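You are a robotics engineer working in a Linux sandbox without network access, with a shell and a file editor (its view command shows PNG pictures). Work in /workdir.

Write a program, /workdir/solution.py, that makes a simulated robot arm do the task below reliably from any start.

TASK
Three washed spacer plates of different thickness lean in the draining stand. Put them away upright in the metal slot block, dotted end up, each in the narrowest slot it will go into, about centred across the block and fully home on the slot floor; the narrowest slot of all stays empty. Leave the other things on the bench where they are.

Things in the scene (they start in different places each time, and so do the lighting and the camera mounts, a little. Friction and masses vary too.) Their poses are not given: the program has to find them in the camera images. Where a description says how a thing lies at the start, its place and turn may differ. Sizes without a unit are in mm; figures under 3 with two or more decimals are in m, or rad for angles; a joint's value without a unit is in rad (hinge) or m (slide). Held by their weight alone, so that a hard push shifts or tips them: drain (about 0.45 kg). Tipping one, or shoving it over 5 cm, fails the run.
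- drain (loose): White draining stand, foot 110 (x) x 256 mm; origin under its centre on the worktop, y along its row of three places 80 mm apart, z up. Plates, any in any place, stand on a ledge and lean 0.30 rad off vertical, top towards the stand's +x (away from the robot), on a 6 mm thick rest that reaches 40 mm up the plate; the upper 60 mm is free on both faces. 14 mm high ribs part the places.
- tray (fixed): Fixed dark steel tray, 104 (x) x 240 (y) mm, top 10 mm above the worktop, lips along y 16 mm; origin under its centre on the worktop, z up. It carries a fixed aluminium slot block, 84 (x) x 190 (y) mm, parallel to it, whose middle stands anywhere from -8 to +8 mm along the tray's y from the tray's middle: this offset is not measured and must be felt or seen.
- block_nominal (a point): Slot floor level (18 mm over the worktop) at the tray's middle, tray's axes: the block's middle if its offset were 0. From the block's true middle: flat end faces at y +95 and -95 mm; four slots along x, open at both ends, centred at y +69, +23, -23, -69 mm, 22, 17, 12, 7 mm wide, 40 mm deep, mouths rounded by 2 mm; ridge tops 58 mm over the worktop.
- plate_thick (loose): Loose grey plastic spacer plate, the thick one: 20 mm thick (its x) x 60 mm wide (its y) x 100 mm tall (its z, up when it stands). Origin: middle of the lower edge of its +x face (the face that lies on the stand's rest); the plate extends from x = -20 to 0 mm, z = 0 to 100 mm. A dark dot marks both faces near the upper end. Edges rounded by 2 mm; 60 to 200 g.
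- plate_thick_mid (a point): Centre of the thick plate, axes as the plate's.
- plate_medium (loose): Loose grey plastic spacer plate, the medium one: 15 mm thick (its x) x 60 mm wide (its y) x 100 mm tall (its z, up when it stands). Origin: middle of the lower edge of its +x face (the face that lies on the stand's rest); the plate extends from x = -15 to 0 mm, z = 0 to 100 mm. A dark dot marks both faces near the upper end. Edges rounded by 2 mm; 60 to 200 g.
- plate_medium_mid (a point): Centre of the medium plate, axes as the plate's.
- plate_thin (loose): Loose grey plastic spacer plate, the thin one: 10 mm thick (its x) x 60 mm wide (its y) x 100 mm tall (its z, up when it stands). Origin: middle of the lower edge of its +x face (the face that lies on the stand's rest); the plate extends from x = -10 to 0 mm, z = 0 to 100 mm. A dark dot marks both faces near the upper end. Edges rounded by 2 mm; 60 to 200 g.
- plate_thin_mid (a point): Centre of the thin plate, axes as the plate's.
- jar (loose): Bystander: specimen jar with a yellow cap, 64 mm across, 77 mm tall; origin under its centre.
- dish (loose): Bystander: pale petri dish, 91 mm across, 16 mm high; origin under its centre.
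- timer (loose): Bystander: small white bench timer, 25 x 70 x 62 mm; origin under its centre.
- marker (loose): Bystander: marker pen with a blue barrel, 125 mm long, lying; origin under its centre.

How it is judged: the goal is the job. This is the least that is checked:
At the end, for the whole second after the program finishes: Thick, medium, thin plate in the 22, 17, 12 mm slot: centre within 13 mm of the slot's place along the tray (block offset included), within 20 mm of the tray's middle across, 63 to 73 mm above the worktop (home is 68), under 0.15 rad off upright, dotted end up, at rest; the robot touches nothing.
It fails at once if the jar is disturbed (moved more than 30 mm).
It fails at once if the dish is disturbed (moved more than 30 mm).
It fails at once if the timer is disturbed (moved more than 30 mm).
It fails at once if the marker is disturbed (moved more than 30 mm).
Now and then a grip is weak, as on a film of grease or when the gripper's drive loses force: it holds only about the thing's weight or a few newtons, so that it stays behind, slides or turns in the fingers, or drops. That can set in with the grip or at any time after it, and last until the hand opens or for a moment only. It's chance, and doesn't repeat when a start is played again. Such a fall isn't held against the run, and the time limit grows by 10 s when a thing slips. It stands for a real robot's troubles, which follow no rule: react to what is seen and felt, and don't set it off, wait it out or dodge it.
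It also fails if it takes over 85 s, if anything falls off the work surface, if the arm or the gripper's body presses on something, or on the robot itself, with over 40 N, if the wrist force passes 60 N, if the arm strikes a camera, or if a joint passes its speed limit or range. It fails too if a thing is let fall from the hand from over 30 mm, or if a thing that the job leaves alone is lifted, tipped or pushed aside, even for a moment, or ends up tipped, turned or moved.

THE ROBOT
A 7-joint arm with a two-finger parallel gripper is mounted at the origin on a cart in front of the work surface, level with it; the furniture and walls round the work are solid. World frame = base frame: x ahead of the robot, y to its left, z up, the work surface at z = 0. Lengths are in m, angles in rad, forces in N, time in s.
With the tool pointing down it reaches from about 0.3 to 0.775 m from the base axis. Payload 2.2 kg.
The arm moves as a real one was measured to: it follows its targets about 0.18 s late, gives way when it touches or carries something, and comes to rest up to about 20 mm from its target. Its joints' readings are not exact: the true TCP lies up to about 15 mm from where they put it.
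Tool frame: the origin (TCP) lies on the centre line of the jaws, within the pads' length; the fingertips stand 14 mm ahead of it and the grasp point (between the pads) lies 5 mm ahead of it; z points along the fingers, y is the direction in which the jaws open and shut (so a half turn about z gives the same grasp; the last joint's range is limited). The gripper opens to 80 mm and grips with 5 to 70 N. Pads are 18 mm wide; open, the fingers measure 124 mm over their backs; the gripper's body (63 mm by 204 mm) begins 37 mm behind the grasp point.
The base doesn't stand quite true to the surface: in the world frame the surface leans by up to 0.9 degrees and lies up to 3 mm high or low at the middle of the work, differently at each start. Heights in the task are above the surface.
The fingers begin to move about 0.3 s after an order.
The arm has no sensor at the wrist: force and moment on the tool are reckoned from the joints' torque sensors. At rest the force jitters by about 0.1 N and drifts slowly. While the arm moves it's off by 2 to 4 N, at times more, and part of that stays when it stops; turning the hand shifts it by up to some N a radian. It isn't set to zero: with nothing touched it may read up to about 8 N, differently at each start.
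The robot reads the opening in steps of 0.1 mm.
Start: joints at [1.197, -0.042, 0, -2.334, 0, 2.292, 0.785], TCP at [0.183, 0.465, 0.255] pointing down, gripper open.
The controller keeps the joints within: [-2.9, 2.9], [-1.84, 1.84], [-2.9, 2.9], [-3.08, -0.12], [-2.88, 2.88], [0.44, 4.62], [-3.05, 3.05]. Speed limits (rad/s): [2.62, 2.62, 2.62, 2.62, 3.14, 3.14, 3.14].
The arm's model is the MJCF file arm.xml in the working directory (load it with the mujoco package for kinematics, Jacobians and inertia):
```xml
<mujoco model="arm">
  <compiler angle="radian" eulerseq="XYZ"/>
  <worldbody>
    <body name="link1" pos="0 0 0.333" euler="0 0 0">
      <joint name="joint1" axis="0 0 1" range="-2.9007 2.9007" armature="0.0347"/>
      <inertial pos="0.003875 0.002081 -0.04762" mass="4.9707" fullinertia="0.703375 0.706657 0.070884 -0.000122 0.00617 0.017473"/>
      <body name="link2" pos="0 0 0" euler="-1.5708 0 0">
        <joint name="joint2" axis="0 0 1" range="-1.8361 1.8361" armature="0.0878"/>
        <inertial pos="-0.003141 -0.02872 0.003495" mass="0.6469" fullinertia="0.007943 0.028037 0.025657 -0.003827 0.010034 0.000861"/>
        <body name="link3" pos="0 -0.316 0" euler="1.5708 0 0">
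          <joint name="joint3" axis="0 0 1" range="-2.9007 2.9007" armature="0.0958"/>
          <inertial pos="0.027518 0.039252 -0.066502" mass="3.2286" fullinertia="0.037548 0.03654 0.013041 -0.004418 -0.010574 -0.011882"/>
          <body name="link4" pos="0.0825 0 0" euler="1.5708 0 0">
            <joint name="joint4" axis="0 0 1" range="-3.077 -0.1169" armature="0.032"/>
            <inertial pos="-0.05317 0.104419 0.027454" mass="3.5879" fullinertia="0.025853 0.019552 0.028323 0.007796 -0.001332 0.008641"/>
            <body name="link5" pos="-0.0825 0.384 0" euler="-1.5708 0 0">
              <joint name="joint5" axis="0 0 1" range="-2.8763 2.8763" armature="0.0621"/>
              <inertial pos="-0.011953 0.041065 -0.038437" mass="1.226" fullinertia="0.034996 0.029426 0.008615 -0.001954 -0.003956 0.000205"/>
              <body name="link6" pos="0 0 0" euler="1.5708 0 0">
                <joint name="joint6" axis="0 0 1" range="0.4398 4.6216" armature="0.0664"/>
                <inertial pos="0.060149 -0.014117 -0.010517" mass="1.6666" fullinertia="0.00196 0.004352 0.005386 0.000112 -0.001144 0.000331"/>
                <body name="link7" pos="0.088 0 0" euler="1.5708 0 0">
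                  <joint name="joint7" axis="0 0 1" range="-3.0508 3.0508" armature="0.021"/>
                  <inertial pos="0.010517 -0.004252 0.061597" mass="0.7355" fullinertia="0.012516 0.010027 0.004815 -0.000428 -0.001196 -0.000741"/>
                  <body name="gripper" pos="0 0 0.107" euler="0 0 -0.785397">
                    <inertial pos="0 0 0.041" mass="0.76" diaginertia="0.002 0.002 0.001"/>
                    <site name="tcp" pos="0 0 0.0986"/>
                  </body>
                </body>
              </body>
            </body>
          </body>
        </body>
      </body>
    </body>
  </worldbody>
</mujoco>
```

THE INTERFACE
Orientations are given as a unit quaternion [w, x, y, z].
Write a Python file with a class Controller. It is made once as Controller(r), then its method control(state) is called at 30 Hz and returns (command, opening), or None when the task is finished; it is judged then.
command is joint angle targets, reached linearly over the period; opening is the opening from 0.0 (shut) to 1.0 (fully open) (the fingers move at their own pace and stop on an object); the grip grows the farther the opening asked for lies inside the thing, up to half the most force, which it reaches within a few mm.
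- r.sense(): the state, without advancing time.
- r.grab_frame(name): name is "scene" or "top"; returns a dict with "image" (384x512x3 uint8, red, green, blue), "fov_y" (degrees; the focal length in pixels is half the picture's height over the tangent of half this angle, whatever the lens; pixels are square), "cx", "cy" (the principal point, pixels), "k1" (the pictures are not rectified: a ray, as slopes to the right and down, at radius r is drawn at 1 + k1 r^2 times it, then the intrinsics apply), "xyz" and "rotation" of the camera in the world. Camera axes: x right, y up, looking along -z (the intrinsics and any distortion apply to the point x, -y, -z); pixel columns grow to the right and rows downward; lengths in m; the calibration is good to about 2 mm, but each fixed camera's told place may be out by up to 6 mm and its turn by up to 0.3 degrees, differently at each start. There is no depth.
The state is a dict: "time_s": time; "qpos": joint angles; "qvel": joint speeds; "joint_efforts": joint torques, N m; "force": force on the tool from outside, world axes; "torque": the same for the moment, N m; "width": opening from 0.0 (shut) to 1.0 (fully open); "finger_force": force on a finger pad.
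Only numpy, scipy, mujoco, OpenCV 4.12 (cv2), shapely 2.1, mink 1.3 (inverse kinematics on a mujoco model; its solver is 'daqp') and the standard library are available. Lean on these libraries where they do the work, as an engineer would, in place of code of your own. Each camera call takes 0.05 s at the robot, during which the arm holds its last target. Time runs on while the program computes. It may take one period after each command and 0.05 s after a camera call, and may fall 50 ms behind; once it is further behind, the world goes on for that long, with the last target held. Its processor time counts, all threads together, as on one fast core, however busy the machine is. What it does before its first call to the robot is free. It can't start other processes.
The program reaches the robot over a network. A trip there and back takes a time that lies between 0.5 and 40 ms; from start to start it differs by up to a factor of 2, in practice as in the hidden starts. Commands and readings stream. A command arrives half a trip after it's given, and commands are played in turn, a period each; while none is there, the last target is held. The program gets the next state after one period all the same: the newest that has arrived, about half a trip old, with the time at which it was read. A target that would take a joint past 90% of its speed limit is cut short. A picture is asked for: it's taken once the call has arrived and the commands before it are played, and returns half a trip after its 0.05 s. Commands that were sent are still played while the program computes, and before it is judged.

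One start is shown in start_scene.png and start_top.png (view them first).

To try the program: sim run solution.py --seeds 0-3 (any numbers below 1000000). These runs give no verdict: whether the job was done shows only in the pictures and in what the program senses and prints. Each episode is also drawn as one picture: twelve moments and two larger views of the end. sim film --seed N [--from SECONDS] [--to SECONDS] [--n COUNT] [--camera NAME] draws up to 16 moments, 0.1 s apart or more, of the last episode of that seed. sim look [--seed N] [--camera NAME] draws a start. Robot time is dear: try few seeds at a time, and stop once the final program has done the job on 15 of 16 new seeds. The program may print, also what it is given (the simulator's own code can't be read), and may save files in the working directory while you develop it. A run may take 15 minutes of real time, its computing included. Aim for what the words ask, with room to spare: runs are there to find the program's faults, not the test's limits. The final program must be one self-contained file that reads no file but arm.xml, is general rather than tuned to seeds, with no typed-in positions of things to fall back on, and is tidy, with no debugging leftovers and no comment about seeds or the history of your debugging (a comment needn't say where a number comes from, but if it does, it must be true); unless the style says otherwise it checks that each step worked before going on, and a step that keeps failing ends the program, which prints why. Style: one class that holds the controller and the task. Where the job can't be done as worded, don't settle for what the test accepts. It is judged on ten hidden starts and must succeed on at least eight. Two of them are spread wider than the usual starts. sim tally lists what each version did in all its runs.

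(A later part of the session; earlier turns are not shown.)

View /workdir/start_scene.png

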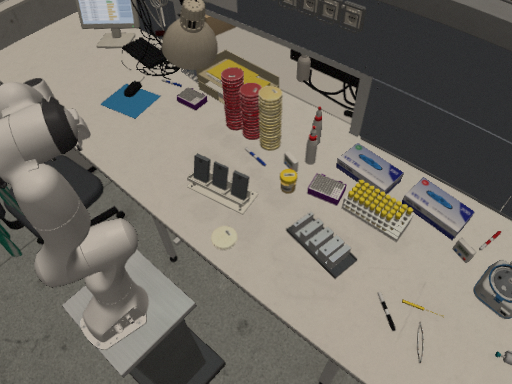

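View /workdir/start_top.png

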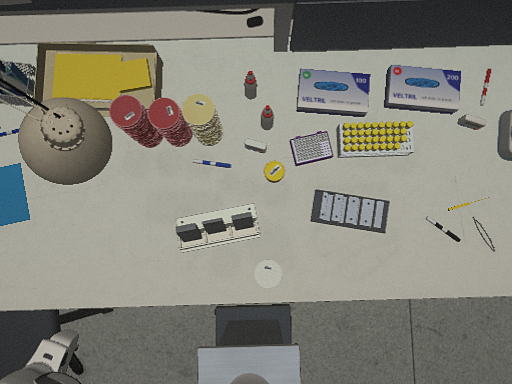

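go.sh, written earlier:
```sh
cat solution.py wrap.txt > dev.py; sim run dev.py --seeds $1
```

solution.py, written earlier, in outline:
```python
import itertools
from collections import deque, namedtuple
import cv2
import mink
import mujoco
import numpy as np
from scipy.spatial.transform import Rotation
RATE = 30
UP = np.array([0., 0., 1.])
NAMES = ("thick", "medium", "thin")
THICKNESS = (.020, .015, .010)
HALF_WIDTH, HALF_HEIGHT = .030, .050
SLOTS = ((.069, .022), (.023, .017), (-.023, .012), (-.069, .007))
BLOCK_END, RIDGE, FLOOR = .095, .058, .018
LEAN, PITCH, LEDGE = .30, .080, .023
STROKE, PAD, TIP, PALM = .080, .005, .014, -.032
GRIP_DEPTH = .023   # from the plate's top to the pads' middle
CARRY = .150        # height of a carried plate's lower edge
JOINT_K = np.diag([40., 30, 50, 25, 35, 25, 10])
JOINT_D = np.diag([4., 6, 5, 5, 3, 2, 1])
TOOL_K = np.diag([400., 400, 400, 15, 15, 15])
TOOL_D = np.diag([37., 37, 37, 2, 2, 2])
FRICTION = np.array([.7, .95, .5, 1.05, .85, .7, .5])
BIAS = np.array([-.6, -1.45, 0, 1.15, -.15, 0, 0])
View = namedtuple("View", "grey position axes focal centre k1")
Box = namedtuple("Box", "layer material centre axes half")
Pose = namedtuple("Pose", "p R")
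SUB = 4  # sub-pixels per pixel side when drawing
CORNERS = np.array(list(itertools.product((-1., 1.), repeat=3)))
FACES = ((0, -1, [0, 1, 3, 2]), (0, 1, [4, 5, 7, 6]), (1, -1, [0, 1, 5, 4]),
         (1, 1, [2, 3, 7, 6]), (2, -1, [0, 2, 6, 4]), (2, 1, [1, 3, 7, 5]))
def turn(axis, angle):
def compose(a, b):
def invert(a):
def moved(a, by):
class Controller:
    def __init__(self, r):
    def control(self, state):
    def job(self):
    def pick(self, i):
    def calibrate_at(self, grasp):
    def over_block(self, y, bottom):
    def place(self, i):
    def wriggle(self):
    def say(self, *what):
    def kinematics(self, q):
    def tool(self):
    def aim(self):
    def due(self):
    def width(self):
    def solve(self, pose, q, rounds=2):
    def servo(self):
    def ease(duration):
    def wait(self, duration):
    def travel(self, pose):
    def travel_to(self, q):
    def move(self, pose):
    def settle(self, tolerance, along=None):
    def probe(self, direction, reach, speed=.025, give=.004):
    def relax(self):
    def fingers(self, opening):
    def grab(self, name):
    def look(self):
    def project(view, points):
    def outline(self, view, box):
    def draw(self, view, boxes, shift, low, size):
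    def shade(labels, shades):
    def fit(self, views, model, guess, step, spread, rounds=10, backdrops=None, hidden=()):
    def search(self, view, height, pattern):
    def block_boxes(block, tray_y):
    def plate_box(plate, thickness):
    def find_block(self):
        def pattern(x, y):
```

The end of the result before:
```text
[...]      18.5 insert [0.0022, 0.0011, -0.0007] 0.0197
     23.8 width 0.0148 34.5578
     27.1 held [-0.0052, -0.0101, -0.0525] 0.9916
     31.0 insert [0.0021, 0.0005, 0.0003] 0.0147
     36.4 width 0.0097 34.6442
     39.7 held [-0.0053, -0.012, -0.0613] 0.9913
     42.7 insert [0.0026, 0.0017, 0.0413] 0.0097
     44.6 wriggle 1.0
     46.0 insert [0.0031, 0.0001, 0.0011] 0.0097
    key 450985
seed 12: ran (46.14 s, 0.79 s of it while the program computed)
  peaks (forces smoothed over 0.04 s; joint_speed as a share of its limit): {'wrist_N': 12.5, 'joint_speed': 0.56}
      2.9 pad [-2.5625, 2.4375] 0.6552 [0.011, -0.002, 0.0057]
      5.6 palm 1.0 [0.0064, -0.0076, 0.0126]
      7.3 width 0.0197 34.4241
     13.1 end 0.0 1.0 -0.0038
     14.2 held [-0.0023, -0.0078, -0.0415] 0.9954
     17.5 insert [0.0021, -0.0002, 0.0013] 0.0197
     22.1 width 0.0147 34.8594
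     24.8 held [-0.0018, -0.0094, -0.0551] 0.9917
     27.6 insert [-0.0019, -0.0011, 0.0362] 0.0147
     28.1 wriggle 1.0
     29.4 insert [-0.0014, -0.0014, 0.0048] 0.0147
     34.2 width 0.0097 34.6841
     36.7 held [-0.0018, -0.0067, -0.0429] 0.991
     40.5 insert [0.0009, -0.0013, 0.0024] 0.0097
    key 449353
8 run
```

```bash
cd /workdir; cat > an4.py <<'E'
import pickle,glob,numpy as np,cv2
from solution import *
rows=[]
for fn in sorted(glob.glob('data/r_*')):
    L,P,F=pickle.load(open(fn,'rb'))
    f=np.array([l[0]['finger_force'] for l in L]);w=np.array([l[0]['width'] for l in L])*80
    seg=np.flatnonzero(np.diff((f>1).astype(int)))
    print(fn,[(round(L[a][0]['time_s'],1),round((b-a)/30,1),round(f[a+5:b-3].min(),1)) for a,b in zip(seg[::2],seg[1::2]) if b-a>9])
    V=[View(*x[2]) for x in F[-2:]]
    c=Controller(None);c.state={'time_s':0};c.say=lambda *a:0;c.first=[View(*x[2])._replace(grey=x[2][0].astype(np.float32)) for x in F[:2]];c.find_block()
    rows.append(np.vstack([cv2.resize(cv2.getRectSubPix(v.grey,(101,81),tuple(c.project(v,c.block.p+[0,0,.05]))),None,fx=3,fy=3,interpolation=cv2.INTER_CUBIC) for v in V]))
cv2.imwrite('o.png',np.vstack([np.hstack(rows[:6]),np.hstack(rows[6:12])]))
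E
python an4.py
```

View /workdir/o.png

```text
data/r_449353.pkl [(7.2, np.float64(10.6), np.float64(34.4)), (22.0, np.float64(7.6), np.float64(34.8)), (34.0, np.float64(6.7), np.float64(34.7))]
data/r_450985.pkl [(7.9, np.float64(10.8), np.float64(34.2)), (23.6, np.float64(7.6), np.float64(34.6)), (36.2, np.float64(10.1), np.float64(34.6))]
data/r_457160.pkl [(6.8, np.float64(10.6), np.float64(34.0)), (21.6, np.float64(6.6), np.float64(34.6)), (32.5, np.float64(6.6), np.float64(34.8))]
data/r_462134.pkl [(7.4, np.float64(13.9), np.float64(34.2)), (26.1, np.float64(8.1), np.float64(33.9)), (39.7, np.float64(8.8), np.float64(34.9))]
data/r_464046.pkl [(7.9, np.float64(14.1), np.float64(34.1)), (28.4, np.float64(8.8), np.float64(34.6)), (42.5, np.float64(13.8), np.float64(34.8))]
data/r_464318.pkl [(8.4, np.float64(11.1), np.float64(6.5)), (24.6, np.float64(8.4), np.float64(2.2)), (37.8, np.float64(8.4), np.float64(34.7))]
data/r_467784.pkl [(6.9, np.float64(10.5), np.float64(34.4)), (21.4, np.float64(6.4), np.float64(34.7)), (32.2, np.float64(6.7), np.float64(34.8))]
data/r_472539.pkl [(7.1, np.float64(10.4), np.float64(34.2)), (21.7, np.float64(6.5), np.float64(34.3)), (32.4, np.float64(6.5), np.float64(34.5))]
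data/r_479706.pkl [(8.2, np.float64(11.0), np.float64(4.5)), (24.1, np.float64(8.1), np.float64(34.6)), (37.0, np.float64(8.4), np.float64(34.8))]
data/r_482077.pkl [(9.6, np.float64(12.7), np.float64(34.2)), (28.2, np.float64(8.6), np.float64(8.5)), (42.8, np.float64(8.6), np.float64(34.9))]
data/r_485117.pkl [(8.2, np.float64(11.9), np.float64(34.1)), (24.8, np.float64(7.9), np.float64(34.0)), (37.4, np.float64(9.8), np.float64(34.8))]
data/r_495526.pkl [(7.8, np.float64(14.3), np.float64(34.4)), (28.3, np.float64(9.1), np.float64(34.4)), (43.4, np.float64(14.4), np.float64(34.9))]
data/r_498648.pkl [(8.9, np.float64(12.5), np.float64(34.2)), (26.7, np.float64(7.8), np.float64(34.0)), (40.0, np.float64(8.1), np.float64(34.9))]
```

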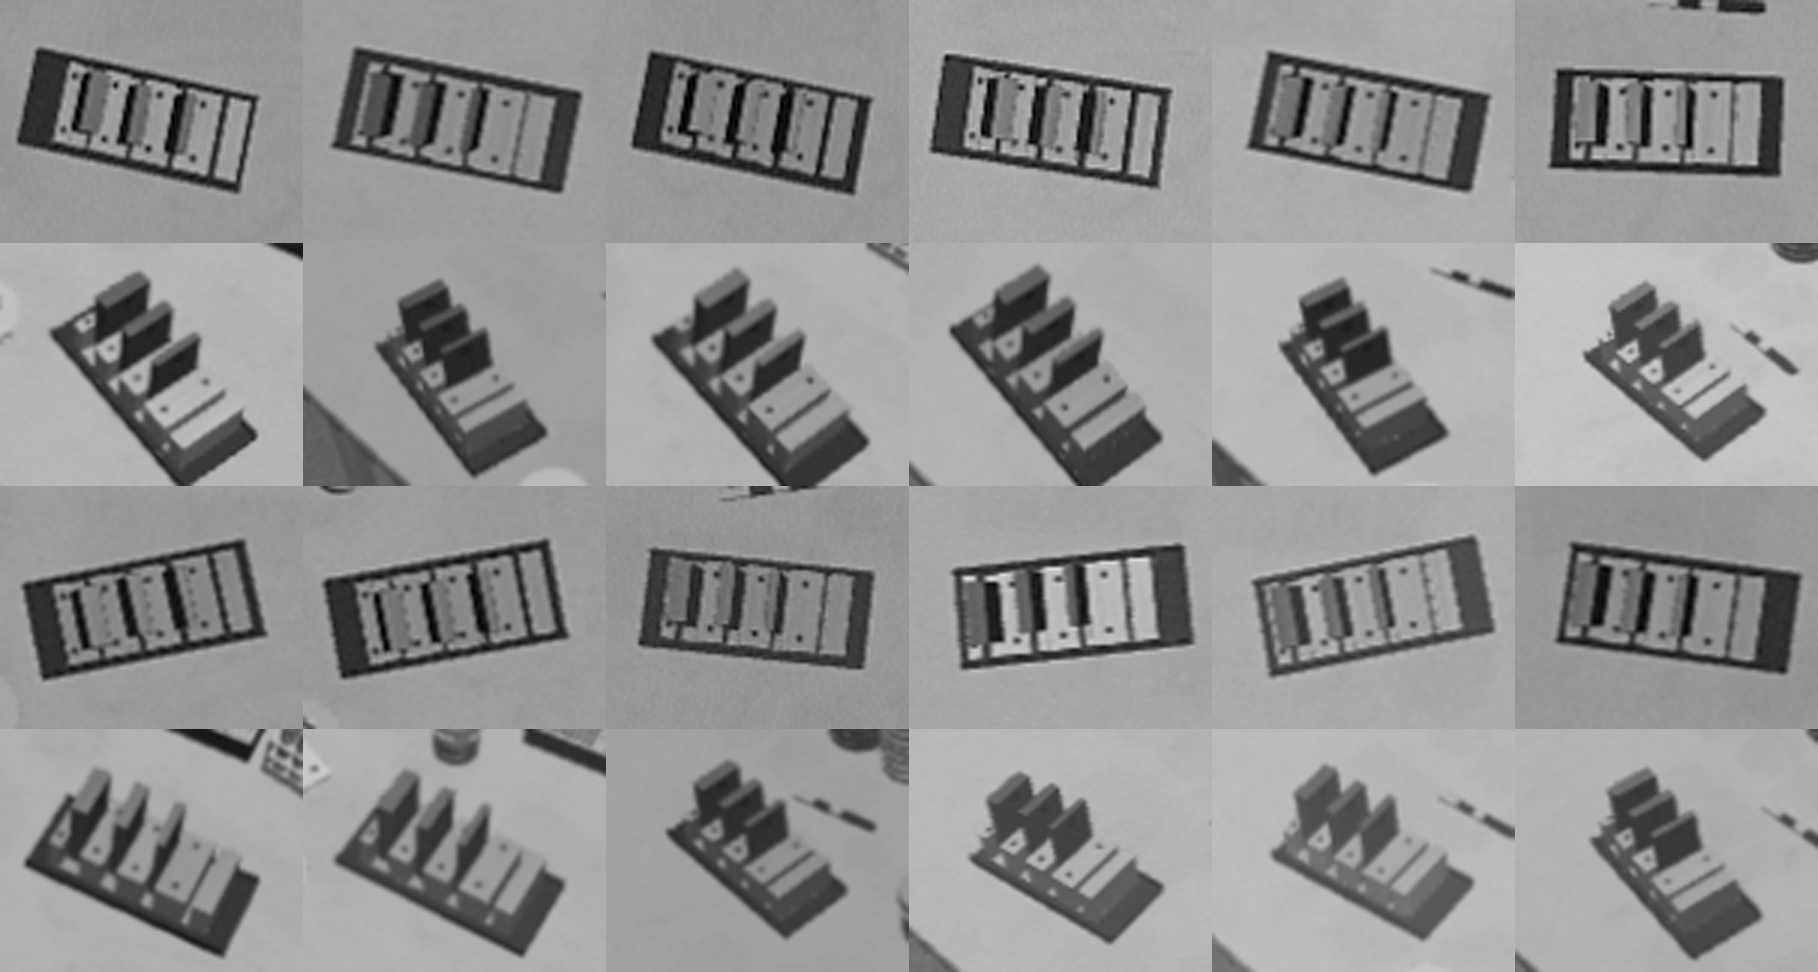

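```bash
cd /workdir; python - <<'E'
import pickle,numpy as np
for k in (464318,479706,482077):
    L,P,F=pickle.load(open(f'data/r_{k}.pkl','rb'))
    print(k,[(round(l[0]['time_s'],2),round(l[0]['finger_force'],1),round(l[0]['width']*80,1)) for l in L if 0<l[0]['finger_force']<30])
E
sim tally
```

```text
464318 [(8.39, 0.3, 23.0), (8.43, 19.9, 19.9), (8.62, 19.7, 19.7), (8.66, 8.5, 19.9), (8.69, 6.8, 19.9), (8.72, 6.5, 19.9), (24.56, 0.1, 17.3), (24.79, 26.2, 14.8), (24.82, 8.3, 14.8), (24.86, 3.2, 14.9), (24.89, 2.4, 14.9), (24.93, 2.3, 14.9), (24.96, 2.2, 14.9), (37.83, 0.0, 12.2), (46.36, 0.0, 10.1)]
479706 [(8.17, 0.4, 23.0), (8.2, 24.9, 19.9), (8.4, 19.7, 19.7), (8.43, 6.9, 19.9), (8.47, 4.9, 19.9), (8.5, 4.5, 19.9), (32.33, 0.0, 15.1), (36.99, 0.0, 15.5), (37.02, 0.1, 12.2), (45.49, 0.0, 10.1)]
482077 [(9.63, 0.6, 23.0), (9.67, 28.9, 19.9), (22.43, 0.4, 20.2), (22.47, 0.0, 21.8), (28.2, 0.2, 17.8), (29.47, 12.1, 14.8), (29.5, 8.5, 14.8), (37.23, 0.0, 21.9), (37.27, 0.0, 21.9), (37.3, 0.0, 21.9), (37.33, 0.0, 21.9), (37.37, 0.0, 21.9), (37.4, 0.0, 21.9), (42.8, 0.1, 12.9), (42.83, 28.7, 9.7)]
version 1, grab.py: 4 runs, on seeds 0-3; peak wrist force 0 N, highest fall 0 mm, largest shift of a thing to be left alone 0 mm
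version 2, ex1.py: 2 runs, on seeds 0-1; peak wrist force 23 N, highest fall 0 mm, largest shift of a thing to be left alone 0 mm
version 3, dev.py: 2 runs, on seeds 0-1; peak wrist force 9 N, highest fall 0 mm, largest shift of a thing to be left alone 0 mm
version 4, dev.py: 2 runs, on seeds 0-1; peak wrist force 16 N, highest fall 1 mm, largest shift of a thing to be left alone 0 mm
version 5, grab.py: 24 runs, on seeds 4-27; peak wrist force 0 N, highest fall 0 mm, largest shift of a thing to be left alone 0 mm
version 6, dev.py: 4 runs, on seeds 2-5; peak wrist force 15 N, highest fall 1 mm, largest shift of a thing to be left alone 0 mm
version 7, dev.py: 8 runs, on seeds 5-12; peak wrist force 15 N, highest fall 0 mm, largest shift of a thing to be left alone 1 mm
The program as it stands hasn't run.
```

```bash
cd /workdir; python - <<'E'
import pickle,glob
from solution import *
class R:
    def grab_frame(s,n): return s.d[n][0]
for fn in sorted(glob.glob('data/f_*'))[-8:]:
    r=R();r.d=pickle.load(open(fn,'rb'));c=Controller(r);c.say=lambda *a:0;c.first=c.look();c.find_block();c.find_stand();print(fn,c.plates[0].p.round(3),r.d['top'][0]['xyz'])
E
sh go.sh 27 | grep -v -e drawn -e printed; sim film --seed 27 --from 2 --to 11 --n 9
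```

```text
data/f_1799217654863124548_475610.pkl [0.532 0.009 0.077] [ 0.47561076 -0.01212626  1.40433938]
data/f_1799217656102803395_500612.pkl [ 0.519 -0.157  0.076] [ 0.5006125  -0.03315927  1.41728935]
data/f_1799217656173187560_492876.pkl [0.538 0.267 0.069] [ 0.4928765  -0.03333363  1.41340503]
data/f_1799217656679114924_458734.pkl [ 0.54  -0.254  0.076] [ 0.45873411 -0.0212095   1.41002318]
data/f_1799217658297699306_468339.pkl [0.488 0.201 0.061] [ 0.4683392  -0.04976312  1.38593876]
data/f_1799217659335254872_480526.pkl [ 0.504 -0.337  0.073] [ 0.48052602 -0.01358608  1.40170716]
data/f_1799217659410854965_463800.pkl [ 0.514 -0.27   0.067] [ 0.4638008  -0.0478485   1.39787023]
data/f_1799217659842861348_454844.pkl [0.562 0.298 0.065] [ 0.45484456 -0.04731907  1.4168699 ]
seed 27: stopped at 1.97 s: the arm or the gripper's body pressed on something with over 40 N (arm wrist2 on desk_lamp_c0) (1.97 s, 0.63 s of it while the program computed)
  peaks (forces smoothed over 0.04 s; joint_speed as a share of its limit): {'wrist_N': 11.87, 'joint_speed': 0.42}
      0.0 block [0.4737, -0.3401, -0.1501, 0.0025, -1.288, 0.0507] 0.8956
      0.0 stand [0.5576, 0.2193, 0.0149, 0.0025, 0.0102, 0.0155, 0.0205, -0.0013, -0.0003, -0.0009, -1.0532, -3.0969] 0.8267
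1 run
picture: /workdir/pics/part_1_27.png
```

View /workdir/pics/film_47_27.png

```bash
cd /workdir; ls -t pics | head -3; python - <<'E'
import pickle,glob,cv2,numpy as np
fs=sorted(glob.glob('data/f_*'))
rows=[]
for fn in (fs[0],fs[10],fs[-1]):
    d=pickle.load(open(fn,'rb'))
    rows.append(np.hstack([cv2.resize(d['top'][0]['image'][50:200,0:150],None,fx=4,fy=4,interpolation=cv2.INTER_CUBIC),cv2.resize(d['scene'][0]['image'][0:150,120:270],None,fx=4,fy=4,interpolation=cv2.INTER_CUBIC)]))
cv2.imwrite('o.png',np.vstack(rows)[...,::-1])
E
```

View /workdir/o.png

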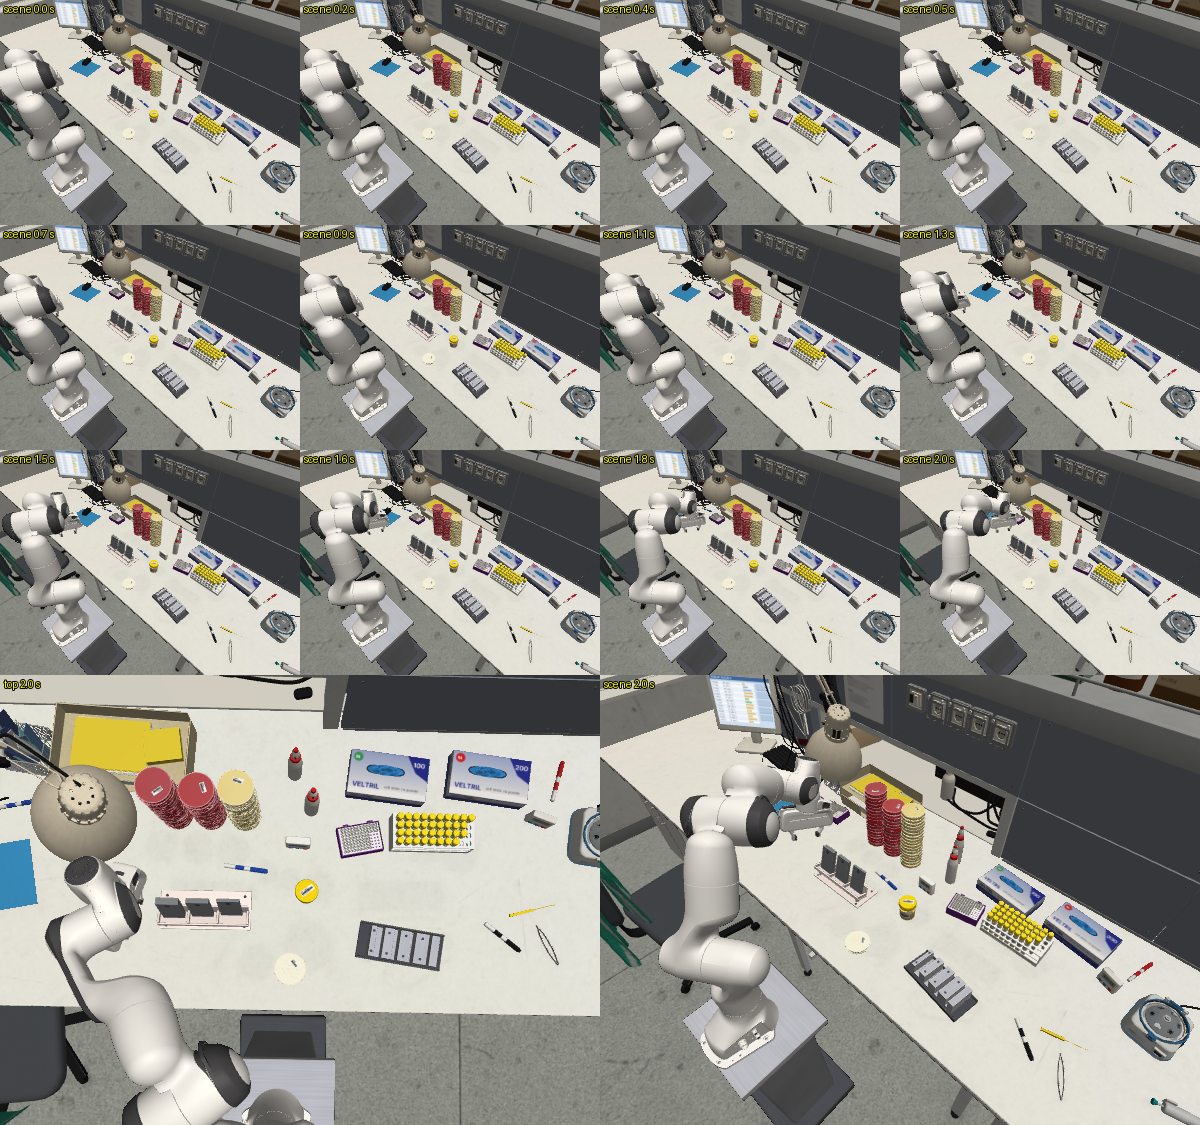

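```text
part_1_27.png
film_47_27.png
film_46_12.png
```

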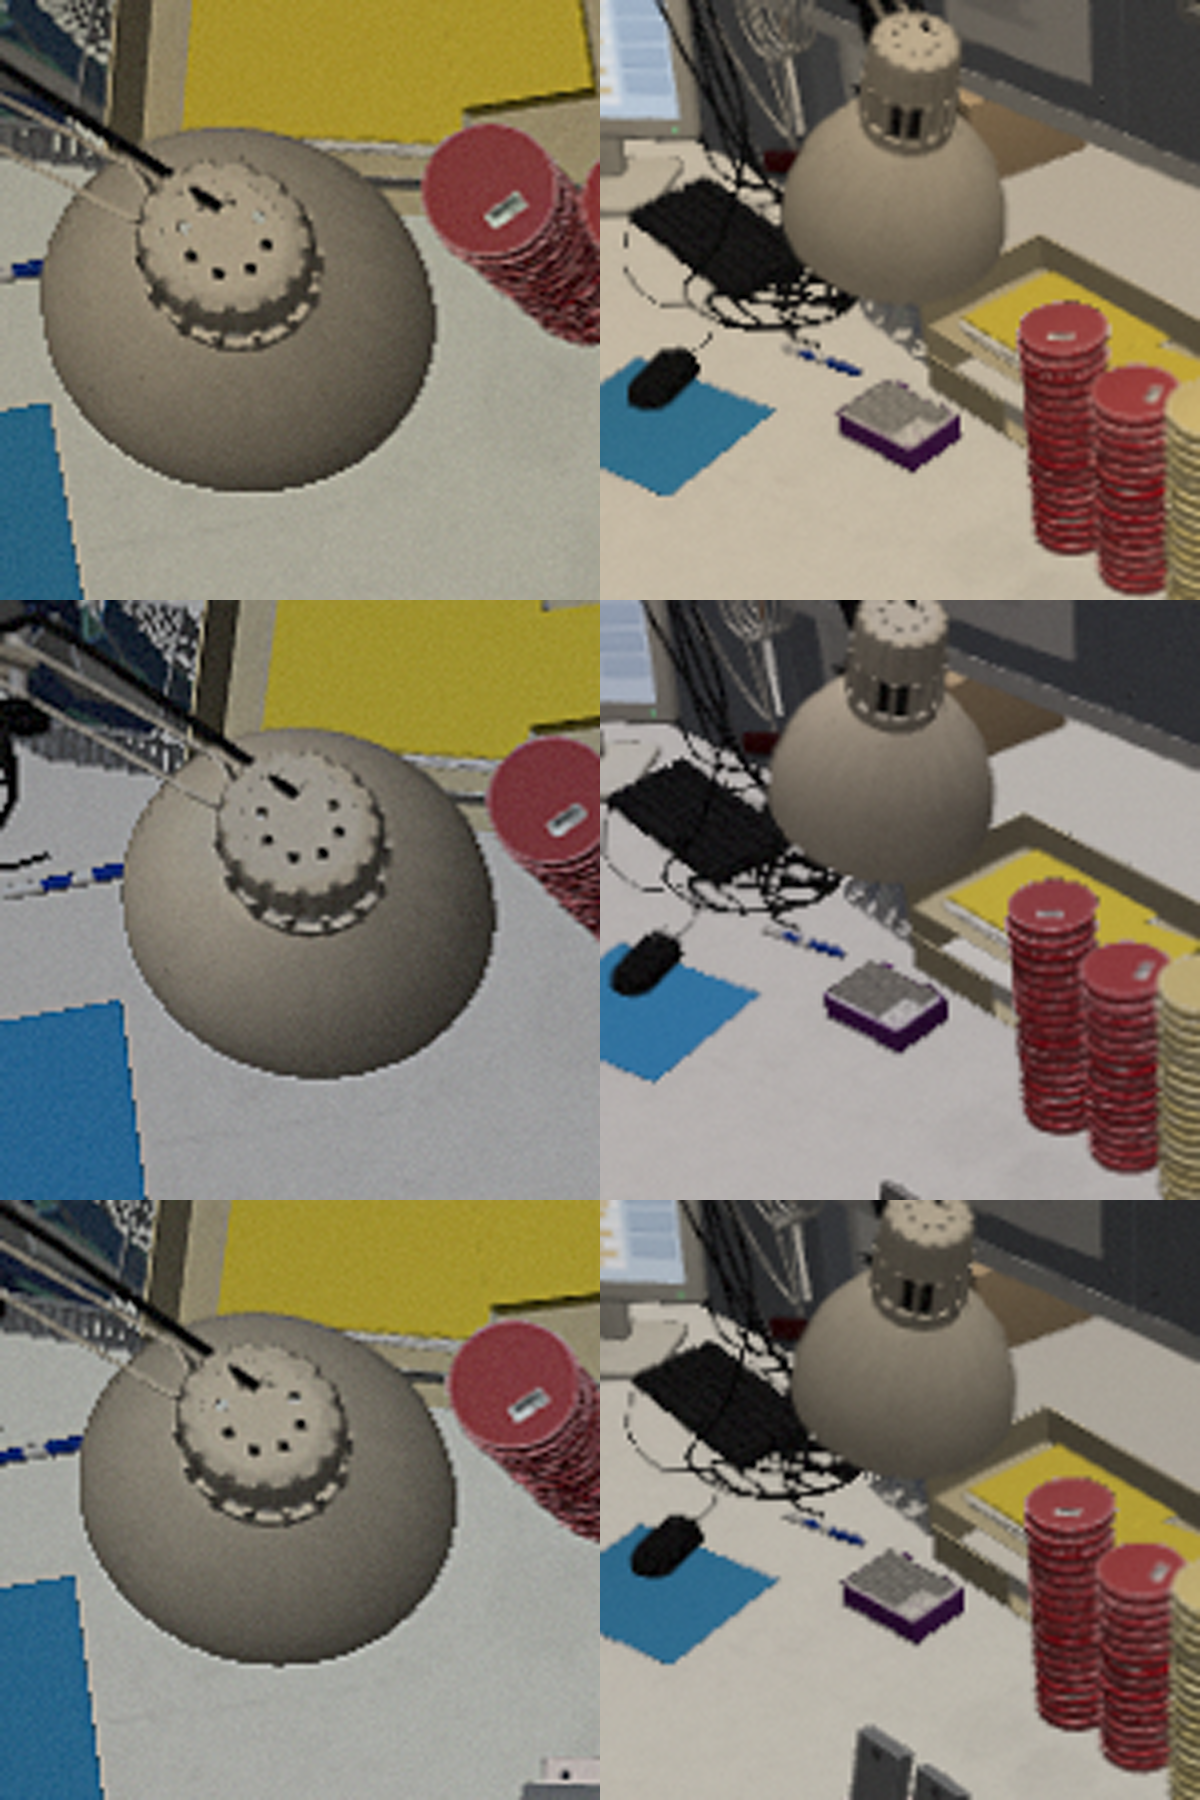

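```bash
cd /workdir; cat > an5.py <<'E'
import pickle,glob,time
from solution import *
from scipy.optimize import least_squares
np.set_printoptions(precision=3,suppress=True,linewidth=170)
class R:
    def grab_frame(s,n): return s.d[n][0]
def ring(view,radii):
    g=cv2.GaussianBlur(view.grey,(0,0),1.5)
    gx,gy=cv2.Sobel(g,-1,1,0),cv2.Sobel(g,-1,0,1)
    return gx,gy
for fn in sorted(glob.glob('data/f_*')):
    r=R();r.d=pickle.load(open(fn,'rb'));c=Controller(r);c.say=lambda *a:0;V=c.look();t=time.time()
    C=[cv2.HoughCircles(cv2.GaussianBlur(v.grey,(0,0),1.).astype(np.uint8),cv2.HOUGH_GRADIENT_ALT,1.5,10,param1=80,param2=.5,minRadius=a,maxRadius=b) for v,(a,b) in zip(V,((35,65),(20,36)))]
    print([None if x is None else x[0][:3].round().tolist() for x in C],round(time.time()-t,3))
c.first=V;c.find_block();c.find_stand()
held=Pose(np.array([0, 0, PAD - GRIP_DEPTH + HALF_HEIGHT]),np.array([[0., 1, 0], [1, 0, 0], [0, 0, -1]]))
g=compose(c.plates[0],invert(held));q0=r.d['st']['qpos'];eye=(V[1].position-g.p)@g.R;az=np.arctan2(eye[1],eye[0]);tw=min(((az - a + np.pi) % (2 * np.pi) - np.pi for a in (.55, -.55, 2.59, -2.59)), key=abs)
q1=c.solve(Pose(g.p-.065*g.R[:,2]+.02*UP,g.R@turn('z',tw)),q0,15);T=.7+np.max(abs(q1-q0)*[1, 1.2, 1, 1, .8, .8, .55]);u=c.ease(T);print(T)
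for t in (1.05,1.1,1.15,1.2):
    p=c.kinematics(q0+u[int(t*30)]*(q1-q0));print(t,p.p,[p.p-p.R[:,2]*k for k in (.14,.2,.25)])
for a,b in [((74,127),(194,49)),]:
  r.d=pickle.load(open(sorted(glob.glob('data/f_*'))[0],'rb'));V=c.look()
  print(least_squares(lambda p:np.r_[c.project(V[0],p)-(59.5,127.5),c.project(V[1],p)-(193.5,49)],[.6,.2,.2]).x, least_squares(lambda p:np.r_[c.project(V[0],p)-(56,106),c.project(V[1],p)-(198.5,10)],[.6,.2,.2]).x)
E
python an5.py
```

```text
[[[56.0, 124.0, 47.0], [93.0, 78.0, 56.0]], [[36.0, 202.0, 31.0], [46.0, 267.0, 26.0], [32.0, 120.0, 30.0]]] 0.024
[[[111.0, 80.0, 46.0], [70.0, 135.0, 46.0], [256.0, 306.0, 41.0]], [[39.0, 184.0, 29.0], [45.0, 118.0, 29.0], [252.0, 104.0, 30.0]]] 0.025
[[[72.0, 132.0, 46.0], [202.0, 82.0, 57.0]], [[44.0, 100.0, 27.0], [48.0, 177.0, 32.0], [298.0, 140.0, 32.0]]] 0.024
[[[72.0, 128.0, 46.0], [196.0, 267.0, 44.0], [147.0, 87.0, 45.0]], [[333.0, 234.0, 28.0], [122.0, 300.0, 27.0], [266.0, 70.0, 32.0]]] 0.022
[[[63.0, 141.0, 46.0], [51.0, 141.0, 43.0]], [[46.0, 202.0, 28.0], [252.0, 110.0, 31.0], [32.0, 189.0, 28.0]]] 0.022
[[[68.0, 120.0, 44.0], [110.0, 72.0, 49.0], [207.0, 81.0, 57.0]], [[112.0, 16.0, 28.0], [333.0, 256.0, 28.0], [46.0, 219.0, 26.0]]] 0.022
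[[[64.0, 132.0, 41.0]], [[106.0, 332.0, 29.0], [27.0, 122.0, 28.0], [33.0, 201.0, 32.0]]] 0.023
[[[104.0, 69.0, 48.0], [52.0, 122.0, 49.0]], [[100.0, 328.0, 26.0], [504.0, 296.0, 26.0], [248.0, 116.0, 31.0]]] 0.023
[[[60.0, 130.0, 43.0], [110.0, 86.0, 43.0]], [[303.0, 256.0, 28.0], [104.0, 324.0, 27.0], [105.0, 242.0, 26.0]]] 0.023
[[[62.0, 130.0, 44.0], [192.0, 86.0, 56.0]], [[32.0, 110.0, 28.0], [100.0, 309.0, 29.0], [102.0, 237.0, 27.0]]] 0.022
[[[78.0, 123.0, 43.0], [123.0, 78.0, 43.0]], [[38.0, 196.0, 32.0], [342.0, 100.0, 28.0], [192.0, 40.0, 29.0]]] 0.023
[[[69.0, 128.0, 47.0]], [[111.0, 236.0, 27.0], [291.0, 130.0, 29.0], [288.0, 81.0, 30.0]]] 0.022
[[[74.0, 126.0, 43.0], [117.0, 75.0, 46.0], [338.0, 45.0, 44.0]], [[36.0, 108.0, 26.0], [106.0, 312.0, 28.0], [51.0, 249.0, 28.0]]] 0.023
[[[66.0, 126.0, 46.0]], [[42.0, 184.0, 31.0], [38.0, 105.0, 28.0], [102.0, 318.0, 29.0]]] 0.022
[[[68.0, 128.0, 44.0], [339.0, 105.0, 50.0]], [[26.0, 106.0, 27.0], [506.0, 308.0, 29.0], [104.0, 312.0, 28.0]]] 0.022
[[[63.0, 136.0, 45.0], [214.0, 75.0, 48.0]], [[99.0, 328.0, 28.0], [104.0, 242.0, 26.0], [292.0, 231.0, 28.0]]] 0.023
[[[74.0, 123.0, 45.0], [207.0, 84.0, 57.0]], [[42.0, 111.0, 28.0], [110.0, 310.0, 28.0], [294.0, 132.0, 31.0]]] 0.024
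[[[76.0, 134.0, 44.0], [206.0, 87.0, 55.0], [54.0, 46.0, 48.0]], [[110.0, 322.0, 28.0], [126.0, 10.0, 26.0], [45.0, 189.0, 32.0]]] 0.023
[[[63.0, 130.0, 47.0], [112.0, 72.0, 48.0], [375.0, 339.0, 43.0]], [[42.0, 124.0, 31.0], [34.0, 111.0, 28.0], [40.0, 192.0, 30.0]]] 0.022
[[[63.0, 134.0, 42.0], [112.0, 82.0, 44.0], [46.0, 46.0, 46.0]], [[106.0, 314.0, 29.0], [42.0, 183.0, 31.0], [201.0, 45.0, 26.0]]] 0.023
[[[68.0, 135.0, 47.0], [68.0, 135.0, 39.0]], [[38.0, 123.0, 29.0], [111.0, 16.0, 28.0], [190.0, 50.0, 27.0]]] 0.022
[[[63.0, 132.0, 44.0], [336.0, 50.0, 44.0]], [[57.0, 200.0, 28.0], [36.0, 168.0, 27.0], [114.0, 236.0, 25.0]]] 0.023
[[[66.0, 132.0, 42.0]], [[48.0, 198.0, 29.0], [290.0, 136.0, 32.0], [32.0, 117.0, 28.0]]] 0.023
[[[204.0, 80.0, 56.0], [64.0, 124.0, 45.0], [114.0, 70.0, 42.0]], [[105.0, 309.0, 28.0], [315.0, 236.0, 30.0], [104.0, 225.0, 28.0]]] 0.023
[[[60.0, 120.0, 41.0], [450.0, 336.0, 41.0]], [[36.0, 192.0, 32.0], [172.0, 26.0, 29.0], [386.0, 130.0, 32.0]]] 0.023
[[[68.0, 120.0, 46.0]], [[39.0, 192.0, 31.0], [104.0, 326.0, 28.0], [346.0, 114.0, 29.0]]] 0.022
[[[54.0, 44.0, 48.0], [58.0, 135.0, 46.0], [58.0, 135.0, 39.0]], [[105.0, 322.0, 27.0], [234.0, 96.0, 29.0], [36.0, 184.0, 29.0]]] 0.024
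[[[63.0, 118.0, 42.0], [122.0, 76.0, 50.0], [176.0, 177.0, 47.0]], [[102.0, 316.0, 28.0], [39.0, 104.0, 28.0], [54.0, 249.0, 29.0]]] 0.023
1.5895262050982297
1.05 [0.526 0.364 0.2  ] [array([0.56 , 0.369, 0.336]), array([0.574, 0.371, 0.394]), array([0.586, 0.373, 0.443])]
1.1 [0.547 0.346 0.194] [array([0.582, 0.35 , 0.329]), array([0.598, 0.352, 0.387]), array([0.61 , 0.353, 0.436])]
1.15 [0.555 0.338 0.191] [array([0.592, 0.341, 0.326]), array([0.608, 0.343, 0.384]), array([0.621, 0.344, 0.432])]
1.2 [0.569 0.324 0.186] [array([0.608, 0.326, 0.321]), array([0.624, 0.327, 0.379]), array([0.638, 0.328, 0.427])]
[0.726 0.399 0.417] [0.726 0.333 0.581]
```

```bash
cd /workdir; cat > an5.py <<'E'
import pickle,glob,time
from solution import *
np.set_printoptions(precision=3,suppress=True,linewidth=170)
class R:
    def grab_frame(s,n): return s.d[n][0]
def lamp(self,V):
        grid = np.mgrid[.4:.9:.01, -.65:.65:.01, .3:.6:.015].reshape(3, -1).T
        total = np.zeros(len(grid))
        for view in V:
            small = cv2.pyrDown(np.log(view.grey + 20))
            slope = cv2.Sobel(small, -1, 1, 0) + 1j * cv2.Sobel(small, -1, 0, 1)
            edges = slope ** 2 / (abs(slope) ** 2 + .25)
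            at = np.round(self.project(view, grid) / 2).astype(int)
            radius = np.round(view.focal * .1 / ((grid - view.position) @ view.axes[:, 2]) / 2)
            inside = (at >= 0).all(1) & (at < small.shape[::-1]).all(1)
            total[~inside] = -np.inf
            for r in np.unique(radius[inside]):
                row, column = np.mgrid[-r - 3:r + 4, -r - 3:r + 4]
                ray = column + 1j * row
                ring = np.exp(-((abs(ray) - r) / 1.5) ** 2)
                ring = ring / ring.sum() * np.exp(2j * np.angle(ray))
                body = (abs(ray) > .6 * r) & (abs(ray) < r - 3)
                score = (cv2.filter2D(edges.real, -1, ring.real) + cv2.filter2D(edges.imag, -1, ring.imag)
                         - .5*cv2.filter2D(abs(edges), -1, body / body.sum()))
                these = inside & (radius == r)
                total[these] += score[at[these, 1], at[these, 0]]
        b=grid[total.argmax()]
        return b,total.max().round(2),total[np.linalg.norm(grid-b,axis=1)>.08].max().round(2)
for fn in sorted(glob.glob('data/f_*')):
    r=R();r.d=pickle.load(open(fn,'rb'));c=Controller(r);V=c.look();t=time.time();print(lamp(c,V),round(time.time()-t,2))
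E
python an5.py
```

```text
(array([0.73 , 0.39 , 0.405]), np.float64(0.32), np.float64(0.25)) 0.25
(array([0.73, 0.39, 0.42]), np.float64(0.39), np.float64(0.26)) 0.24
(array([0.72 , 0.39 , 0.405]), np.float64(0.46), np.float64(0.29)) 0.24
(array([0.73 , 0.39 , 0.405]), np.float64(0.39), np.float64(0.23)) 0.25
(array([0.73, 0.41, 0.39]), np.float64(0.37), np.float64(0.23)) 0.24
(array([0.72, 0.39, 0.42]), np.float64(0.46), np.float64(0.23)) 0.23
(array([0.73 , 0.4  , 0.405]), np.float64(0.38), np.float64(0.23)) 0.24
(array([0.72, 0.39, 0.42]), np.float64(0.33), np.float64(0.21)) 0.24
(array([0.73 , 0.39 , 0.405]), np.float64(0.45), np.float64(0.23)) 0.24
(array([0.73, 0.4 , 0.42]), np.float64(0.4), np.float64(0.24)) 0.24
(array([0.73, 0.39, 0.42]), np.float64(0.38), np.float64(0.26)) 0.24
(array([0.71 , 0.39 , 0.405]), np.float64(0.43), np.float64(0.22)) 0.23
(array([0.72, 0.4 , 0.39]), np.float64(0.36), np.float64(0.22)) 0.23
(array([0.73, 0.4 , 0.39]), np.float64(0.35), np.float64(0.24)) 0.25
(array([0.73, 0.39, 0.42]), np.float64(0.37), np.float64(0.25)) 0.24
(array([0.72 , 0.41 , 0.405]), np.float64(0.39), np.float64(0.23)) 0.23
(array([0.72, 0.39, 0.42]), np.float64(0.32), np.float64(0.28)) 0.23
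(array([0.72, 0.39, 0.42]), np.float64(0.38), np.float64(0.3)) 0.24
(array([0.72, 0.38, 0.42]), np.float64(0.32), np.float64(0.23)) 0.24
(array([0.73, 0.42, 0.39]), np.float64(0.38), np.float64(0.25)) 0.24
(array([0.72 , 0.39 , 0.405]), np.float64(0.28), np.float64(0.24)) 0.23
(array([0.73, 0.4 , 0.42]), np.float64(0.36), np.float64(0.27)) 0.23
(array([0.74 , 0.42 , 0.375]), np.float64(0.41), np.float64(0.26)) 0.22
(array([0.72, 0.39, 0.42]), np.float64(0.37), np.float64(0.23)) 0.23
(array([0.72 , 0.4  , 0.405]), np.float64(0.3), np.float64(0.26)) 0.23
(array([0.73, 0.4 , 0.39]), np.float64(0.27), np.float64(0.25)) 0.23
(array([0.72 , 0.4  , 0.405]), np.float64(0.4), np.float64(0.3)) 0.23
(array([0.72, 0.39, 0.42]), np.float64(0.45), np.float64(0.22)) 0.23
```

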